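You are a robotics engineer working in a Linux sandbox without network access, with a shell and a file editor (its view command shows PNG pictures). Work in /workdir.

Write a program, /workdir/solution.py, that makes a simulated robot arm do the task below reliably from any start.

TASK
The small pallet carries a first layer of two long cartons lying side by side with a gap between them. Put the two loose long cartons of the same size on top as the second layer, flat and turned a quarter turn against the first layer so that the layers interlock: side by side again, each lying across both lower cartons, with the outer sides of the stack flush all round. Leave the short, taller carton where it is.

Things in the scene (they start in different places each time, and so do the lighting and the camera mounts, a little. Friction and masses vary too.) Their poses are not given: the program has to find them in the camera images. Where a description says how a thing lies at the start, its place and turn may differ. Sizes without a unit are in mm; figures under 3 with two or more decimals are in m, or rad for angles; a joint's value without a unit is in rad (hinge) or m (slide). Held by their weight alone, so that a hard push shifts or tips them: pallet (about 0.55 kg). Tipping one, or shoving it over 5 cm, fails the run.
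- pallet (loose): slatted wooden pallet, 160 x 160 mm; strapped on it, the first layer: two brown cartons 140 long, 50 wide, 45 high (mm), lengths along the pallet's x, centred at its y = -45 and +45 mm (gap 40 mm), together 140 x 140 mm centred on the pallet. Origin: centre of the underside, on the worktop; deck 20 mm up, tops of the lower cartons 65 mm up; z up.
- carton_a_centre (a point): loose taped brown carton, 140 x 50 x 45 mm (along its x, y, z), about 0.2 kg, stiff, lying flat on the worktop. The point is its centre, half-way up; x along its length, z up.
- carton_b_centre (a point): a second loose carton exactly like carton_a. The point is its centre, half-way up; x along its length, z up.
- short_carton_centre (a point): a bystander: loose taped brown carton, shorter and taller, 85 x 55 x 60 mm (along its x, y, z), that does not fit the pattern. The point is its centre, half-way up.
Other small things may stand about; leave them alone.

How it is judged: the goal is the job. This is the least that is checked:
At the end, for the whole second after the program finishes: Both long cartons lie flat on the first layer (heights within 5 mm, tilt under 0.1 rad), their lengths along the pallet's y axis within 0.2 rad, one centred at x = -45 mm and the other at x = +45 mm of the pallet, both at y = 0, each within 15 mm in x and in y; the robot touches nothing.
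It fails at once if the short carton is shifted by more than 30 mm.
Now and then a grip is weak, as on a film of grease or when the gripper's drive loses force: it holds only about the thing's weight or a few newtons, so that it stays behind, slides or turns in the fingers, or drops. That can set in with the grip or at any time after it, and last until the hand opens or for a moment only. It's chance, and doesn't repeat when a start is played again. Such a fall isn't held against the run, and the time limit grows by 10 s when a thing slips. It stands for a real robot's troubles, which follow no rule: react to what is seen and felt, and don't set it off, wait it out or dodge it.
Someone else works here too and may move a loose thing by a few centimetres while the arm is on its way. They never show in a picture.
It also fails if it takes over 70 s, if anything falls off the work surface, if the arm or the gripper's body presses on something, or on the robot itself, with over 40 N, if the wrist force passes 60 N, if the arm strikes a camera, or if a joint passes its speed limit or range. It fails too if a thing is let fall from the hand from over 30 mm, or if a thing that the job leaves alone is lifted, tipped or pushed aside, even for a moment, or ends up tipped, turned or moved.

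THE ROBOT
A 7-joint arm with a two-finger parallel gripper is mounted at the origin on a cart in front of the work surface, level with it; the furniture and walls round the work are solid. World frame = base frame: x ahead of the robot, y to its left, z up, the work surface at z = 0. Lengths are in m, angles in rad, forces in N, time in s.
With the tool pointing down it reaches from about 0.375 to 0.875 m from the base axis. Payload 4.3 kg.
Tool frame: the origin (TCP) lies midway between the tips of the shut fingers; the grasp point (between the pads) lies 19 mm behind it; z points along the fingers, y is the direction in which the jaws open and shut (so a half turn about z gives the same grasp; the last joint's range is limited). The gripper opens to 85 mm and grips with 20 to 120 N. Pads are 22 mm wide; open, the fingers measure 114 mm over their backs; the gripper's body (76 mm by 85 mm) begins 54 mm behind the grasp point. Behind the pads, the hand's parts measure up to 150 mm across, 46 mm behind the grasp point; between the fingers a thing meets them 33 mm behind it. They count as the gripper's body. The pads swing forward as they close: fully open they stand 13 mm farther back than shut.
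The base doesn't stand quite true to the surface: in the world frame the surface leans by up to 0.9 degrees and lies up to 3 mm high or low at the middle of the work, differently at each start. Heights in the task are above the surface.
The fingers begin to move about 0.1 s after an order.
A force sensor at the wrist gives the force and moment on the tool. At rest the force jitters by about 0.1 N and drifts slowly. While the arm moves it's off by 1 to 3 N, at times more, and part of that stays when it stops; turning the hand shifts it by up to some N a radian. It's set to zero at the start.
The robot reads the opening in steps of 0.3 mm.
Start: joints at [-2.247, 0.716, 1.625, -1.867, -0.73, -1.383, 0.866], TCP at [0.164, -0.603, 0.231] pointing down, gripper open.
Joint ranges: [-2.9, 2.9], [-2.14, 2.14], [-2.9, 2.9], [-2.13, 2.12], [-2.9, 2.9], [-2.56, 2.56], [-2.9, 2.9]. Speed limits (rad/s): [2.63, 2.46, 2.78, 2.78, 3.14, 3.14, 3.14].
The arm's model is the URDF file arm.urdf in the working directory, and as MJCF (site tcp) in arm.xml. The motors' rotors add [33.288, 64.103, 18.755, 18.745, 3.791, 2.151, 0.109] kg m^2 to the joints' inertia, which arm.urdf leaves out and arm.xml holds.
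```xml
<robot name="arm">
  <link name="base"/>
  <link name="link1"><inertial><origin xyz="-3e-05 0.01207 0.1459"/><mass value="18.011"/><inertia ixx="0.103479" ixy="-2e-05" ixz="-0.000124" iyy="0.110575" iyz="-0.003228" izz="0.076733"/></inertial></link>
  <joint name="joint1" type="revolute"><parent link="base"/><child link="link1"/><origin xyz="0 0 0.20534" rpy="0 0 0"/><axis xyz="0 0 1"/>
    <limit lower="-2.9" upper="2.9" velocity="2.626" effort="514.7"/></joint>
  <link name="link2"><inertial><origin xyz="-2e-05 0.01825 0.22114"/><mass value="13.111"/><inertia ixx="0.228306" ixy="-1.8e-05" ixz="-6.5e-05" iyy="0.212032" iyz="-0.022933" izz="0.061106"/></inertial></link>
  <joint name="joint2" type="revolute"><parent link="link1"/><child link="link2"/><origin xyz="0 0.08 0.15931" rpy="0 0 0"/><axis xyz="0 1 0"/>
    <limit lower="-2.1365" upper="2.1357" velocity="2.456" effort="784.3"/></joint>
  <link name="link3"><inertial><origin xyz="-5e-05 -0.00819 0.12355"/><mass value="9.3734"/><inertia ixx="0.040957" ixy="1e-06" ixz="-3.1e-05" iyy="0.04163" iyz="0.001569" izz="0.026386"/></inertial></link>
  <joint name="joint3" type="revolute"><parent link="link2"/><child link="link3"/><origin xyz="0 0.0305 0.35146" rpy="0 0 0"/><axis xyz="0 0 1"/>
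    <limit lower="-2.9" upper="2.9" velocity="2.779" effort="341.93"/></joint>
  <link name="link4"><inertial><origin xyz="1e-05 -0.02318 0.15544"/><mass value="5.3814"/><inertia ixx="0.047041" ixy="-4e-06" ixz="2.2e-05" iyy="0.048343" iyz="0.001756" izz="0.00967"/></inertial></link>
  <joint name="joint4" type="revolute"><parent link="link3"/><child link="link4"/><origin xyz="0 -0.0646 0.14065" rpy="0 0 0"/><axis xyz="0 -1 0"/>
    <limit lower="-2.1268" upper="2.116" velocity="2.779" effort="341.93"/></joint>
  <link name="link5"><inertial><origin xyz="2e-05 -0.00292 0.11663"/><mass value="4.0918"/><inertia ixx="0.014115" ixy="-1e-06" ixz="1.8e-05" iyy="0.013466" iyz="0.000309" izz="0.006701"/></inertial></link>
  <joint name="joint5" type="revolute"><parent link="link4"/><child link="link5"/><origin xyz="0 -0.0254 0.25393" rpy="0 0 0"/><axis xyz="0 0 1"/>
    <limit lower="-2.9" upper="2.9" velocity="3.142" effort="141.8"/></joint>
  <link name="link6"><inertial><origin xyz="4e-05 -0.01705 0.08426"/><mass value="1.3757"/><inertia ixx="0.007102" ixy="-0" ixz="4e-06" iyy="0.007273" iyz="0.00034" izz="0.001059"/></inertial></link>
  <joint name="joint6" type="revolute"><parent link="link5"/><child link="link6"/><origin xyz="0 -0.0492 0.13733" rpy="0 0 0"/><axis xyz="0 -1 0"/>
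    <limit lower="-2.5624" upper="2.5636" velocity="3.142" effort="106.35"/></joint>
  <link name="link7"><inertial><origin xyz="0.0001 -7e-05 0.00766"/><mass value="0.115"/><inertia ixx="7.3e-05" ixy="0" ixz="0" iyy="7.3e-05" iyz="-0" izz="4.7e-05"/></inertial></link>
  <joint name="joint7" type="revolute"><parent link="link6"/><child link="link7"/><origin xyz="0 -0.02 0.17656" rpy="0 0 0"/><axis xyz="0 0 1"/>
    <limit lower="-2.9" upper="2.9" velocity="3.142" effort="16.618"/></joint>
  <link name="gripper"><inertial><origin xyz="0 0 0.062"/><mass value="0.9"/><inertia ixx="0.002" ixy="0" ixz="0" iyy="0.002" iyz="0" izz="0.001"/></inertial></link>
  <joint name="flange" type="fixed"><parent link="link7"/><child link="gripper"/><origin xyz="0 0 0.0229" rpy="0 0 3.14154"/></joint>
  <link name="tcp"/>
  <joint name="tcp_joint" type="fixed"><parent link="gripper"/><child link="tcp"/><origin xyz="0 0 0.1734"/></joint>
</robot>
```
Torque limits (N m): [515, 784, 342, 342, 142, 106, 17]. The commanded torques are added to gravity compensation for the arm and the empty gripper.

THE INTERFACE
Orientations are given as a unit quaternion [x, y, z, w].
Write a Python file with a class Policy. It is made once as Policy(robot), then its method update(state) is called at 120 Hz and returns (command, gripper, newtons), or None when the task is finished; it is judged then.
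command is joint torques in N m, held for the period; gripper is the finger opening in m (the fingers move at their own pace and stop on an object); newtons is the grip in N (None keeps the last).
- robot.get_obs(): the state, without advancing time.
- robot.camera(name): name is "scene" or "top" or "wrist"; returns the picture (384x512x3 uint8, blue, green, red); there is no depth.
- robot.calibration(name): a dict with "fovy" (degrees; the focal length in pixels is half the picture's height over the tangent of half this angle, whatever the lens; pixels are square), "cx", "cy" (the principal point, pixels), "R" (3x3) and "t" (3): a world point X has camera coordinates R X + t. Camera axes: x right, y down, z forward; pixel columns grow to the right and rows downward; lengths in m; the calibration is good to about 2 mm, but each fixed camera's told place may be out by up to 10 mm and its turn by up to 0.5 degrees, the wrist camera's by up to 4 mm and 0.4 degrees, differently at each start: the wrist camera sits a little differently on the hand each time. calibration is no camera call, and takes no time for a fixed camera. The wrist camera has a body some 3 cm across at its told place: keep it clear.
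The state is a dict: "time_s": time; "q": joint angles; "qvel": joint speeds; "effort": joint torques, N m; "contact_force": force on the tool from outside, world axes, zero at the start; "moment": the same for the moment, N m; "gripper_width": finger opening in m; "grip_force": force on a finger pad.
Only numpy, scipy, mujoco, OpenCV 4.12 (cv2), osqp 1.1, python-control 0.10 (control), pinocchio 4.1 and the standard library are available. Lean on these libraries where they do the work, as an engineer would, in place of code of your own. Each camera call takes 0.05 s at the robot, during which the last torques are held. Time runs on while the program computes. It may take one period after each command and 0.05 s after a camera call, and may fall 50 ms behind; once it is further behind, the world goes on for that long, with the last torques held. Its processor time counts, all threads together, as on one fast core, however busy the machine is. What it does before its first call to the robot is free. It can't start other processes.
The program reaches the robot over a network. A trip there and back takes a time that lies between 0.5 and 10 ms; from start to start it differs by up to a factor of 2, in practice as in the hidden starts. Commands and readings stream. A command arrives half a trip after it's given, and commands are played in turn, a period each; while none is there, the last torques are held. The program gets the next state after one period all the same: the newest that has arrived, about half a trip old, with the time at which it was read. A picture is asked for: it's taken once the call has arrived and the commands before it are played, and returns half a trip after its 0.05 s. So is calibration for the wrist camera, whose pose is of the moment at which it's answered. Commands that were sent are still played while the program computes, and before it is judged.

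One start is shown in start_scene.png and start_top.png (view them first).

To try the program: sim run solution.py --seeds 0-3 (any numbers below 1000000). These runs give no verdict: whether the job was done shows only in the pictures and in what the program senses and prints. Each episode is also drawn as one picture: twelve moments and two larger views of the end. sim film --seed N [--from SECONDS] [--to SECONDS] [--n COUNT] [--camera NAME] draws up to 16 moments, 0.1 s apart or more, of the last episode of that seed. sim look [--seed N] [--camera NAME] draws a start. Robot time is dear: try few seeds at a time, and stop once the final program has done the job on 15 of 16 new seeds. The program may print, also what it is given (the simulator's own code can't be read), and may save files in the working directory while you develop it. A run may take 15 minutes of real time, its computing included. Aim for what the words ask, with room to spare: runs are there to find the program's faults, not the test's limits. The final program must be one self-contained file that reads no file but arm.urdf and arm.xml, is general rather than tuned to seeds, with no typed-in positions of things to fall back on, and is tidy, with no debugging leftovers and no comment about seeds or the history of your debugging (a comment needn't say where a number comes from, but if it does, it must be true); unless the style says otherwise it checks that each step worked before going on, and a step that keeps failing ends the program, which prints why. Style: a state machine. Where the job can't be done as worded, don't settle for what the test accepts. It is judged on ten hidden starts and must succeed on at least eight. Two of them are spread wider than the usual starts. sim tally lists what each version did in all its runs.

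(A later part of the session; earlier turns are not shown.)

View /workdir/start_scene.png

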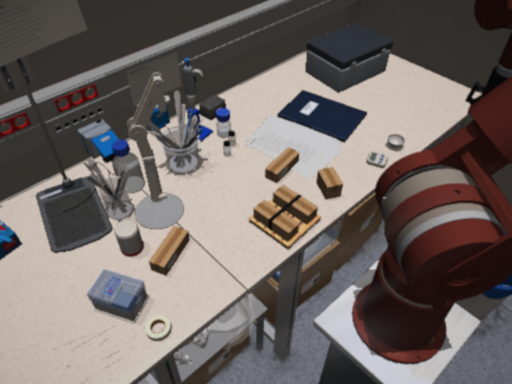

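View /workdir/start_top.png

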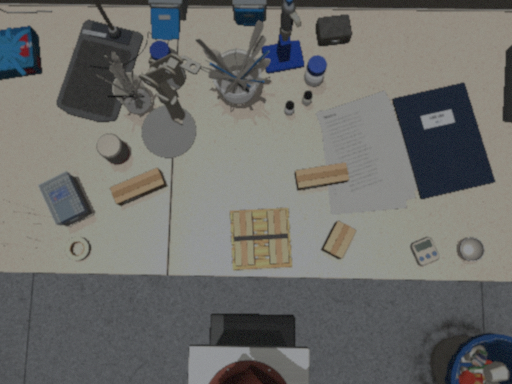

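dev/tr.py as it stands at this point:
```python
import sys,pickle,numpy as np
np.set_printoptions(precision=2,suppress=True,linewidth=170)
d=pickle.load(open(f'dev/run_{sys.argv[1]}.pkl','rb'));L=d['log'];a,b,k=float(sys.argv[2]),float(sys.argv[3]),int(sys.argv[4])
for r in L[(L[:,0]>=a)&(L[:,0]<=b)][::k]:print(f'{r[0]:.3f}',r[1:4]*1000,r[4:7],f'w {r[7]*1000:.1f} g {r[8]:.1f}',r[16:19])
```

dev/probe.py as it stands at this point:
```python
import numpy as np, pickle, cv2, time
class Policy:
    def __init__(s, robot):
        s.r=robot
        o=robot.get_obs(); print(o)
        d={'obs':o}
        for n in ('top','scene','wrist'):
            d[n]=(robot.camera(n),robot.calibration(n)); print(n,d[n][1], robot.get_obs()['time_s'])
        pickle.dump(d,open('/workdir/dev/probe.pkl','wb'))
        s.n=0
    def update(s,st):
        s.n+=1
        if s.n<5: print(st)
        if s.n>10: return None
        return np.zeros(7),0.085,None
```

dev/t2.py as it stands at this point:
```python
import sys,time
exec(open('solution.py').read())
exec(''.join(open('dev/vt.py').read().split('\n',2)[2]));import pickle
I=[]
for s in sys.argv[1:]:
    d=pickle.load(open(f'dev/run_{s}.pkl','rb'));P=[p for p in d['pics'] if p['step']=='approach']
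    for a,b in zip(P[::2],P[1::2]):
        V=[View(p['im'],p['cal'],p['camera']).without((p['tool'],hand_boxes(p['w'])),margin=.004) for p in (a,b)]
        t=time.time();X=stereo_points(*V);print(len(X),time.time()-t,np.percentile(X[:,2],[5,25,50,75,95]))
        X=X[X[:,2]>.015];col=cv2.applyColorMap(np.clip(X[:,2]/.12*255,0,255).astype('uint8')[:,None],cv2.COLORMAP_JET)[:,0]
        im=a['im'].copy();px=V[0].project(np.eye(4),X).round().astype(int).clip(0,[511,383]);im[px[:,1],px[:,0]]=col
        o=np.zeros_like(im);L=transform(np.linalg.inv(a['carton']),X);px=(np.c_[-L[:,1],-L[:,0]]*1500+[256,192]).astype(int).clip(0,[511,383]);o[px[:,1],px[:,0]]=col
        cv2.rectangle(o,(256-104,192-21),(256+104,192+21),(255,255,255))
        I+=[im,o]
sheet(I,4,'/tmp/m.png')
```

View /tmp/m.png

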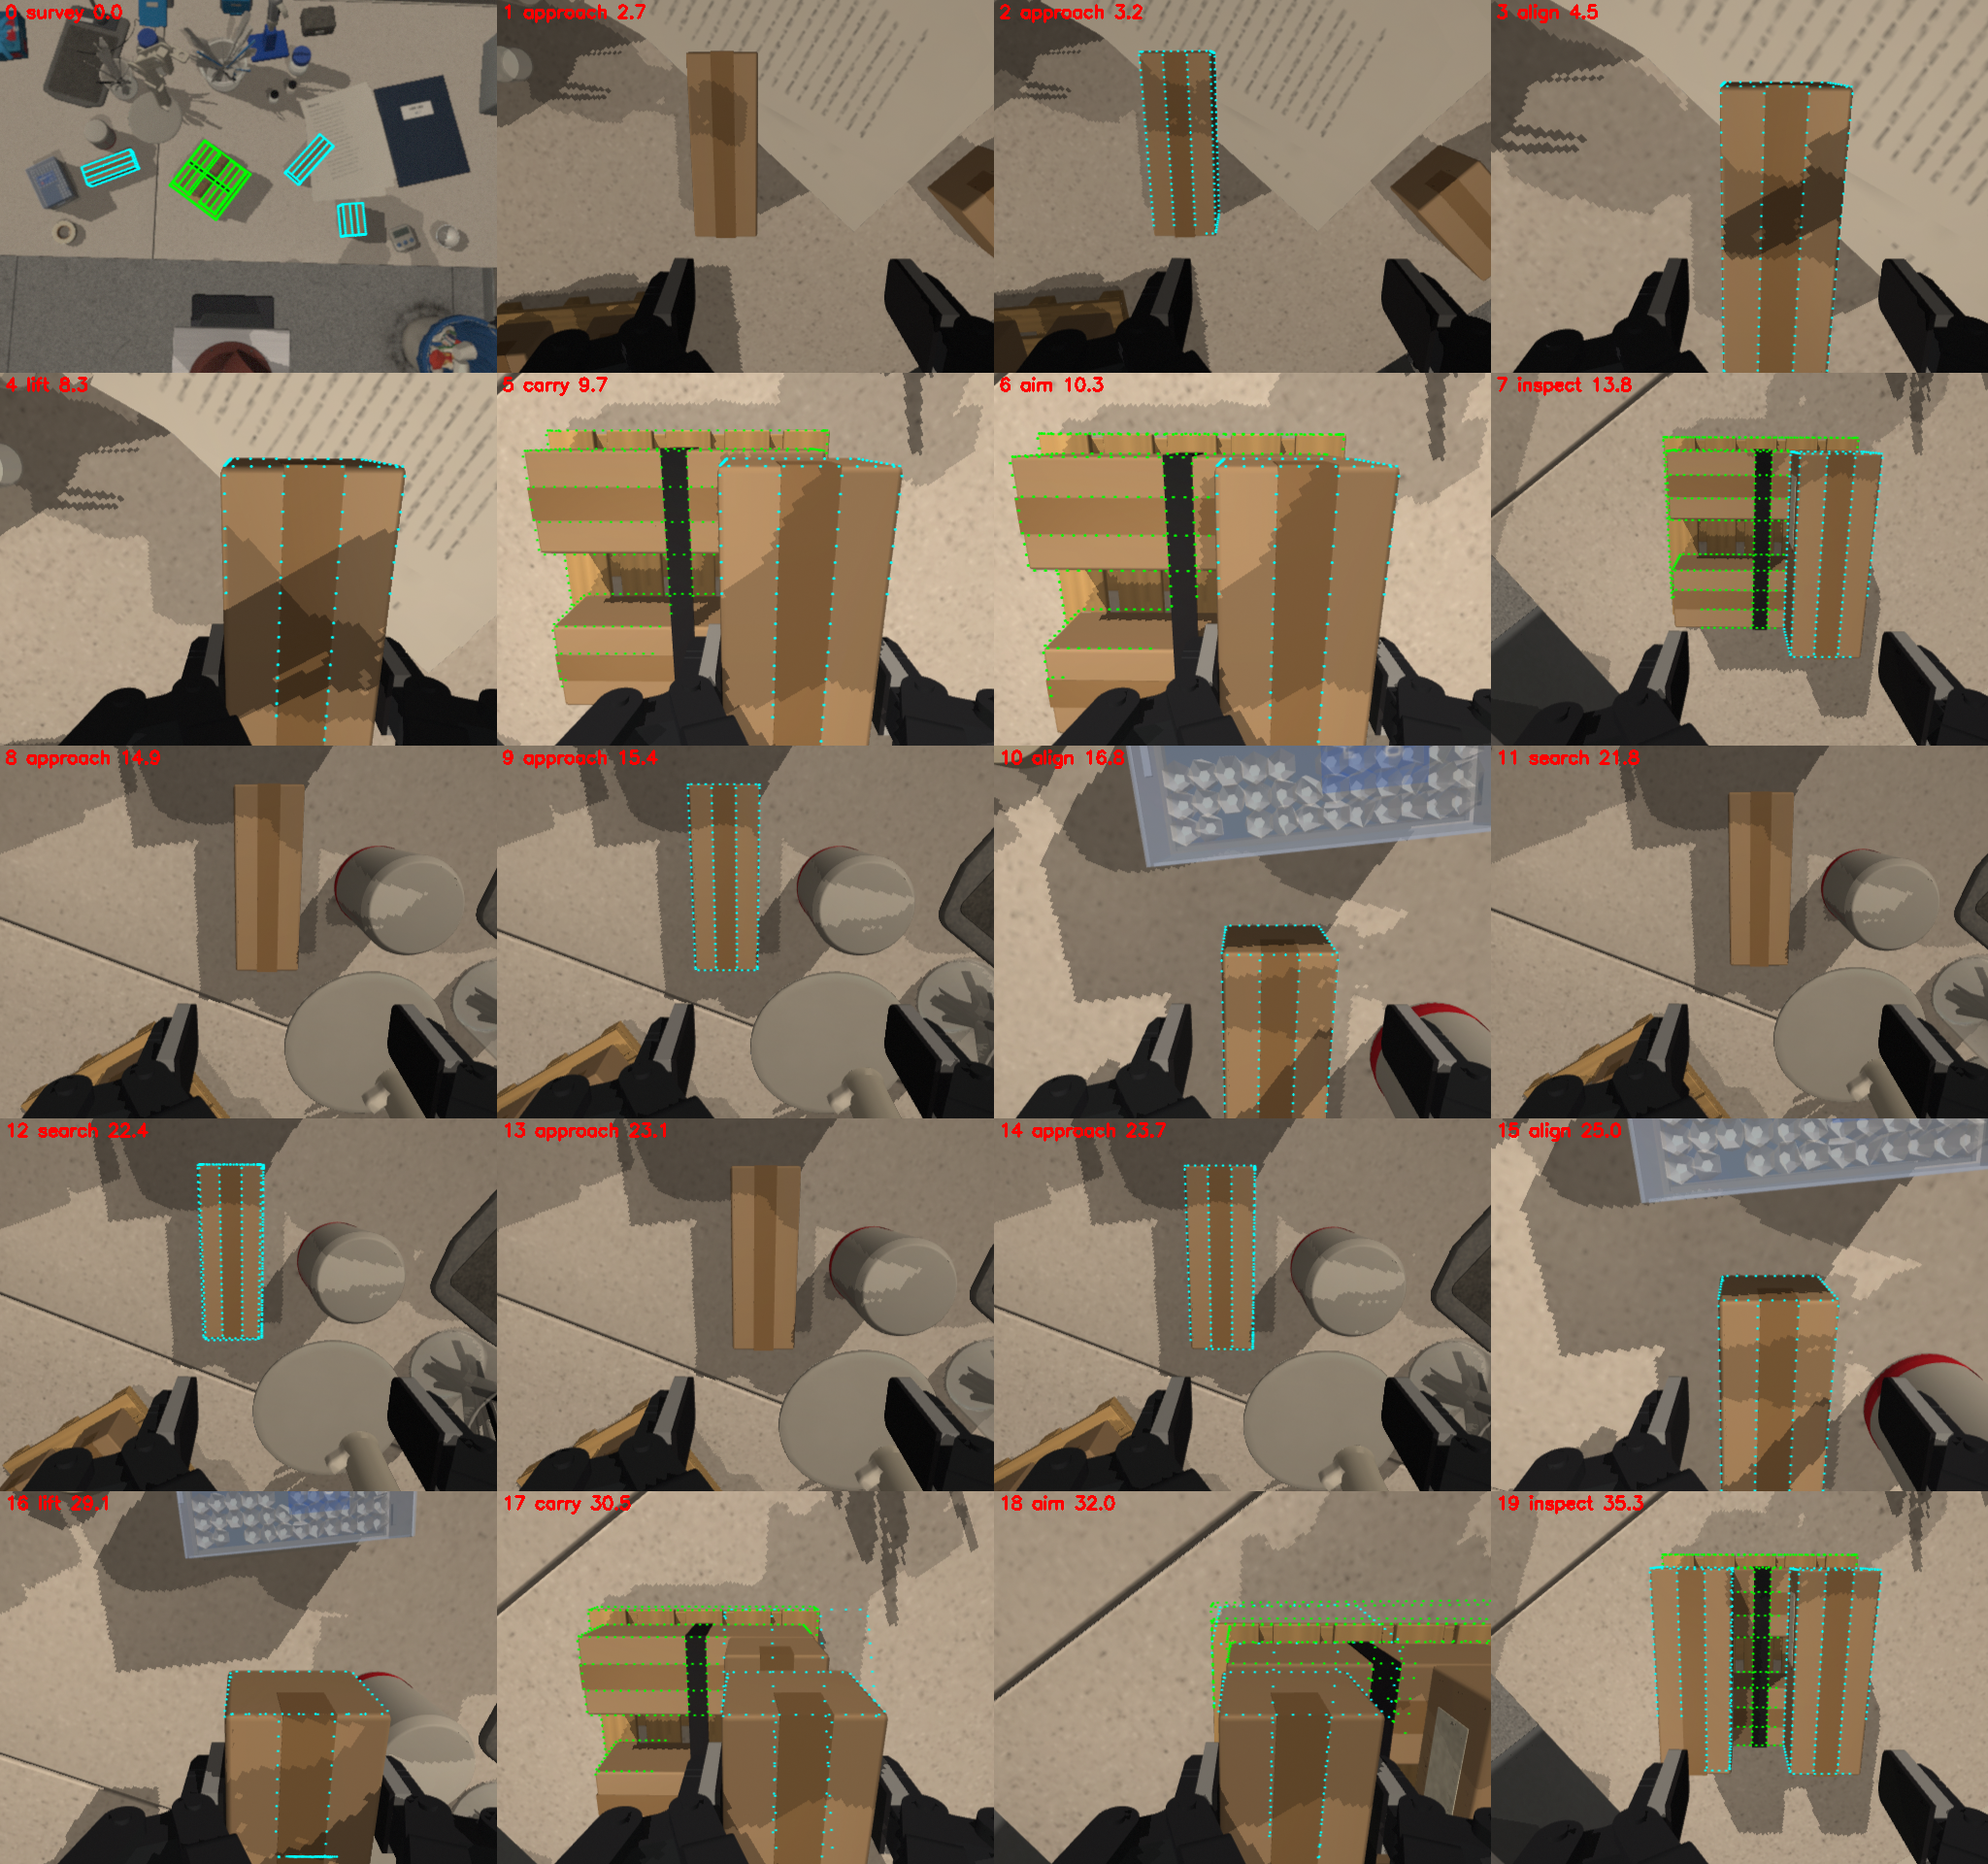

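```bash
cd /workdir; python dev/tr.py 23 19.85 20.6 3; python dev/tr.py 4 7.03 7.22 1;  sim film --seed 1 --from 21.5 --to 24.1 --n 6 --camera top
```

View /workdir/pics/film_14_1.png

```text
19.850 [564.08 396.29  10.38] [-8.17 -2.94  0.06] w 63.6 g 0.0 [ 0.02 -0.04  0.01]
19.875 [564.07 396.29  10.38] [-8.15 -2.91 -0.11] w 59.9 g 0.0 [ 0.02 -0.04  0.01]
19.900 [564.08 396.29  10.39] [-8.03 -2.96 -0.08] w 56.2 g 0.0 [ 0.02 -0.04  0.  ]
19.925 [564.08 396.3   10.39] [-8.13 -2.86 -0.07] w 52.5 g 0.0 [ 0.01 -0.04  0.01]
19.950 [564.1  396.29  10.46] [-12.06  -2.56  18.75] w 49.8 g 23.0 [ 0.07  0.79 -0.19]
19.975 [564.1  396.29  10.45] [-10.81  -1.26  22.55] w 49.6 g 25.6 [ 0.33  0.46 -0.12]
20.000 [564.1  396.29  10.46] [-10.44  -2.67  17.24] w 49.6 g 25.0 [ 0.06  0.41 -0.12]
20.025 [564.1  396.29  10.46] [-10.59  -2.38  17.84] w 49.6 g 25.2 [ 0.11  0.42 -0.12]
20.050 [564.1  396.29  10.46] [-10.77  -2.24  18.74] w 49.6 g 25.1 [ 0.13  0.44 -0.11]
20.075 [564.1  396.29  10.46] [-10.63  -2.15  18.47] w 49.6 g 25.1 [ 0.12  0.43 -0.12]
20.100 [564.1  396.29  10.46] [-10.7   -2.27  18.29] w 49.6 g 25.1 [ 0.12  0.43 -0.11]
20.125 [564.1  396.3   10.51] [-9.44 -4.26  7.25] w 49.6 g 24.5 [-0.26  0.23 -0.11]
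20.150 [564.12 396.3   10.76] [-8.08 -2.69 -2.46] w 49.6 g 26.2 [ 0.01 -0.1   0.03]
20.175 [564.18 396.24  11.47] [-8.16 -3.04 -2.19] w 49.6 g 26.0 [-0.01 -0.08  0.  ]
20.200 [564.2  396.13  12.66] [-8.67 -3.09 -1.76] w 49.8 g 20.3 [-0.02 -0.06 -0.  ]
20.225 [564.21 396.03  14.5 ] [-8.53 -3.07 -1.42] w 49.8 g 9.9 [ 0.01 -0.01 -0.03]
20.250 [564.23 395.94  17.03] [-9.86 -3.15 -2.11] w 49.8 g 7.3 [-0.05  0.11 -0.02]
20.275 [564.27 395.87  20.32] [-9.46 -3.08 -1.98] w 49.8 g 6.5 [-0.02  0.05 -0.03]
20.300 [564.27 395.74  24.35] [-8.29 -3.15 -2.71] w 49.8 g 5.6 [ 0.05 -0.09 -0.02]
20.325 [564.24 395.54  29.1 ] [-7.3  -3.62 -2.64] w 49.8 g 4.7 [ 0.06 -0.15  0.  ]
20.350 [564.18 395.29  34.56] [-7.47 -3.82 -1.78] w 49.8 g 3.6 [ 0.07 -0.16  0.01]
20.375 [564.14 395.08  40.73] [-6.93 -3.47 -0.83] w 49.8 g 1.7 [ 0.06 -0.16  0.01]
20.400 [564.09 394.94  47.53] [-8.28 -3.75  0.28] w 47.4 g 0.0 [ 0.01 -0.04  0.  ]
20.425 [564.04 394.86  54.9 ] [-7.8  -3.18  0.22] w 43.5 g 0.0 [ 0.01 -0.04  0.  ]
20.450 [564.03 394.83  62.71] [-7.48 -2.81 -0.25] w 39.8 g 0.0 [ 0.01 -0.04  0.02]
20.475 [564.03 394.85  70.82] [-7.17 -2.89  0.6 ] w 35.8 g 0.0 [0.   0.   0.01]
20.500 [564.08 394.93  78.32] [-7.78 -2.69  3.26] w 31.8 g 0.0 [ 0.02 -0.05  0.  ]
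20.525 [564.05 395.    84.69] [-8.32 -3.07  2.44] w 27.8 g 0.0 [ 0.01 -0.03 -0.  ]
20.550 [564.07 395.11  90.22] [-8.23 -3.18  2.41] w 23.9 g 0.0 [ 0.02 -0.05 -0.  ]
20.575 [564.08 395.22  94.75] [-8.26 -2.52  1.27] w 21.7 g 0.0 [ 0.01 -0.03 -0.  ]
20.600 [564.11 395.34  98.44] [-8.41 -2.57  1.03] w 24.6 g 0.0 [ 0.02 -0.05 -0.01]
7.033 [ 594.63 -212.34    7.79] [ 1.1   3.93 -2.36] w 49.3 g 61.7 [ 0.13 -0.05  0.01]
7.042 [ 594.62 -212.39    8.08] [ 1.27  3.8  -1.83] w 49.3 g 61.7 [ 0.11 -0.05  0.02]
7.050 [ 594.59 -212.43    8.4 ] [ 1.06  3.85 -1.93] w 49.3 g 61.7 [ 0.12 -0.04  0.02]
7.058 [ 594.54 -212.46    8.77] [ 0.92  3.59 -2.34] w 49.3 g 61.7 [ 0.12 -0.04  0.02]
7.067 [ 594.49 -212.5     9.21] [ 0.57  3.52 -2.83] w 49.3 g 61.7 [ 0.12 -0.03  0.02]
7.075 [ 594.44 -212.54    9.73] [ 0.49  3.74 -2.7 ] w 49.6 g 46.7 [ 0.13 -0.02  0.01]
7.083 [ 594.39 -212.58   10.33] [ 0.95  3.94 -3.15] w 49.6 g 34.2 [ 0.12 -0.03  0.02]
7.092 [ 594.34 -212.63   11.01] [ 0.84  3.6  -2.98] w 49.8 g 26.2 [ 0.12 -0.03  0.02]
7.100 [ 594.28 -212.68   11.76] [ 0.62  3.72 -2.97] w 49.8 g 22.0 [ 0.13 -0.02  0.02]
7.108 [ 594.22 -212.73   12.6 ] [ 0.62  3.98 -3.37] w 49.8 g 19.4 [ 0.12 -0.03  0.02]
7.117 [ 594.15 -212.78   13.5 ] [ 1.07  3.8  -3.42] w 49.8 g 17.3 [ 0.13 -0.03  0.02]
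7.125 [ 594.1  -212.82   14.51] [ 1.13  3.45 -3.51] w 49.8 g 16.3 [ 0.12 -0.03  0.02]
7.133 [ 594.05 -212.87   15.6 ] [ 1.19  3.59 -3.08] w 49.8 g 15.3 [ 0.12 -0.02  0.02]
7.142 [ 594.   -212.9    16.78] [ 1.15  3.55 -2.85] w 49.8 g 14.7 [ 0.11 -0.02  0.02]
7.150 [ 593.97 -212.93   18.04] [ 1.    3.08 -2.79] w 49.8 g 14.2 [ 0.1  -0.02  0.02]
7.158 [ 593.94 -212.96   19.39] [ 0.65  3.27 -2.83] w 49.8 g 13.7 [ 0.12 -0.02  0.02]
7.167 [ 593.92 -212.98   20.82] [ 0.76  3.62 -2.54] w 49.8 g 13.0 [ 0.12 -0.02  0.01]
7.175 [ 593.92 -212.99   22.34] [ 0.47  3.62 -2.19] w 49.8 g 12.2 [ 0.11 -0.01  0.02]
7.183 [ 593.93 -213.     23.94] [ 1.22  3.53 -2.16] w 49.8 g 11.4 [ 0.12 -0.04  0.01]
7.192 [ 593.92 -212.98   25.6 ] [ 1.06  3.58 -6.43] w 49.0 g 66.7 [ 0.14 -0.03  0.02]
7.200 [ 593.91 -212.98   27.36] [ 0.35  3.68 -3.43] w 49.0 g 63.7 [ 0.11 -0.01  0.02]
7.208 [ 593.89 -212.98   29.19] [ 1.02  3.28 -2.89] w 49.0 g 62.9 [ 0.12 -0.04  0.03]
7.217 [ 593.87 -212.96   31.09] [ 0.89  3.25 -3.03] w 49.0 g 62.8 [ 0.12 -0.03  0.02]
picture: /workdir/pics/part_0_1.png
```

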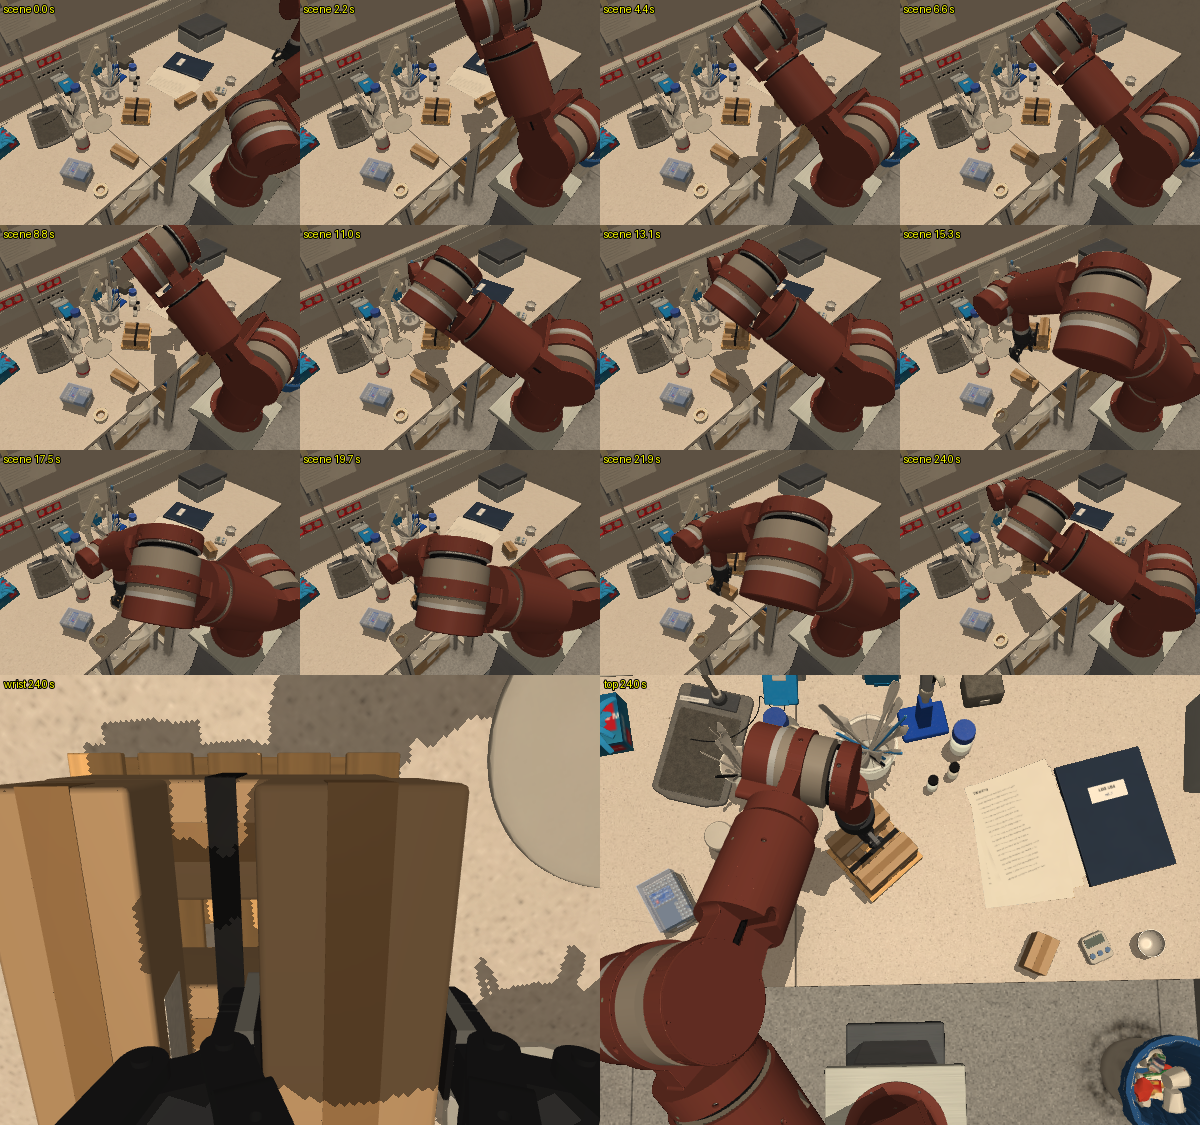

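```bash
cd /workdir; python - <<'E'
import pickle,cv2,numpy as np
d=pickle.load(open('dev/probe.pkl','rb'))
def crop(im,x0,y0,w,h,s):
    o=cv2.resize(im[y0:y0+h,x0:x0+w],None,fx=s,fy=s,interpolation=cv2.INTER_CUBIC)
    o=cv2.convertScaleAbs(o,alpha=1.5)
    for x in range(0,w,20):cv2.putText(o,str(x0+x),(x*s,12),0,.4,(0,0,255));cv2.line(o,(x*s,0),(x*s,h*s),(0,160,0))
    for y in range(0,h,20):cv2.putText(o,str(y0+y),(0,y*s+12),0,.4,(0,0,255));cv2.line(o,(0,y*s),(w*s,y*s),(0,160,0))
    return o
cv2.imwrite('/tmp/m.png',np.hstack([crop(d['top'][0],120,0,180,160,6),crop(d['scene'][0],80,60,120,160,6)]))
E
```

View /tmp/m.png

View /workdir/pics/part_0_1.png

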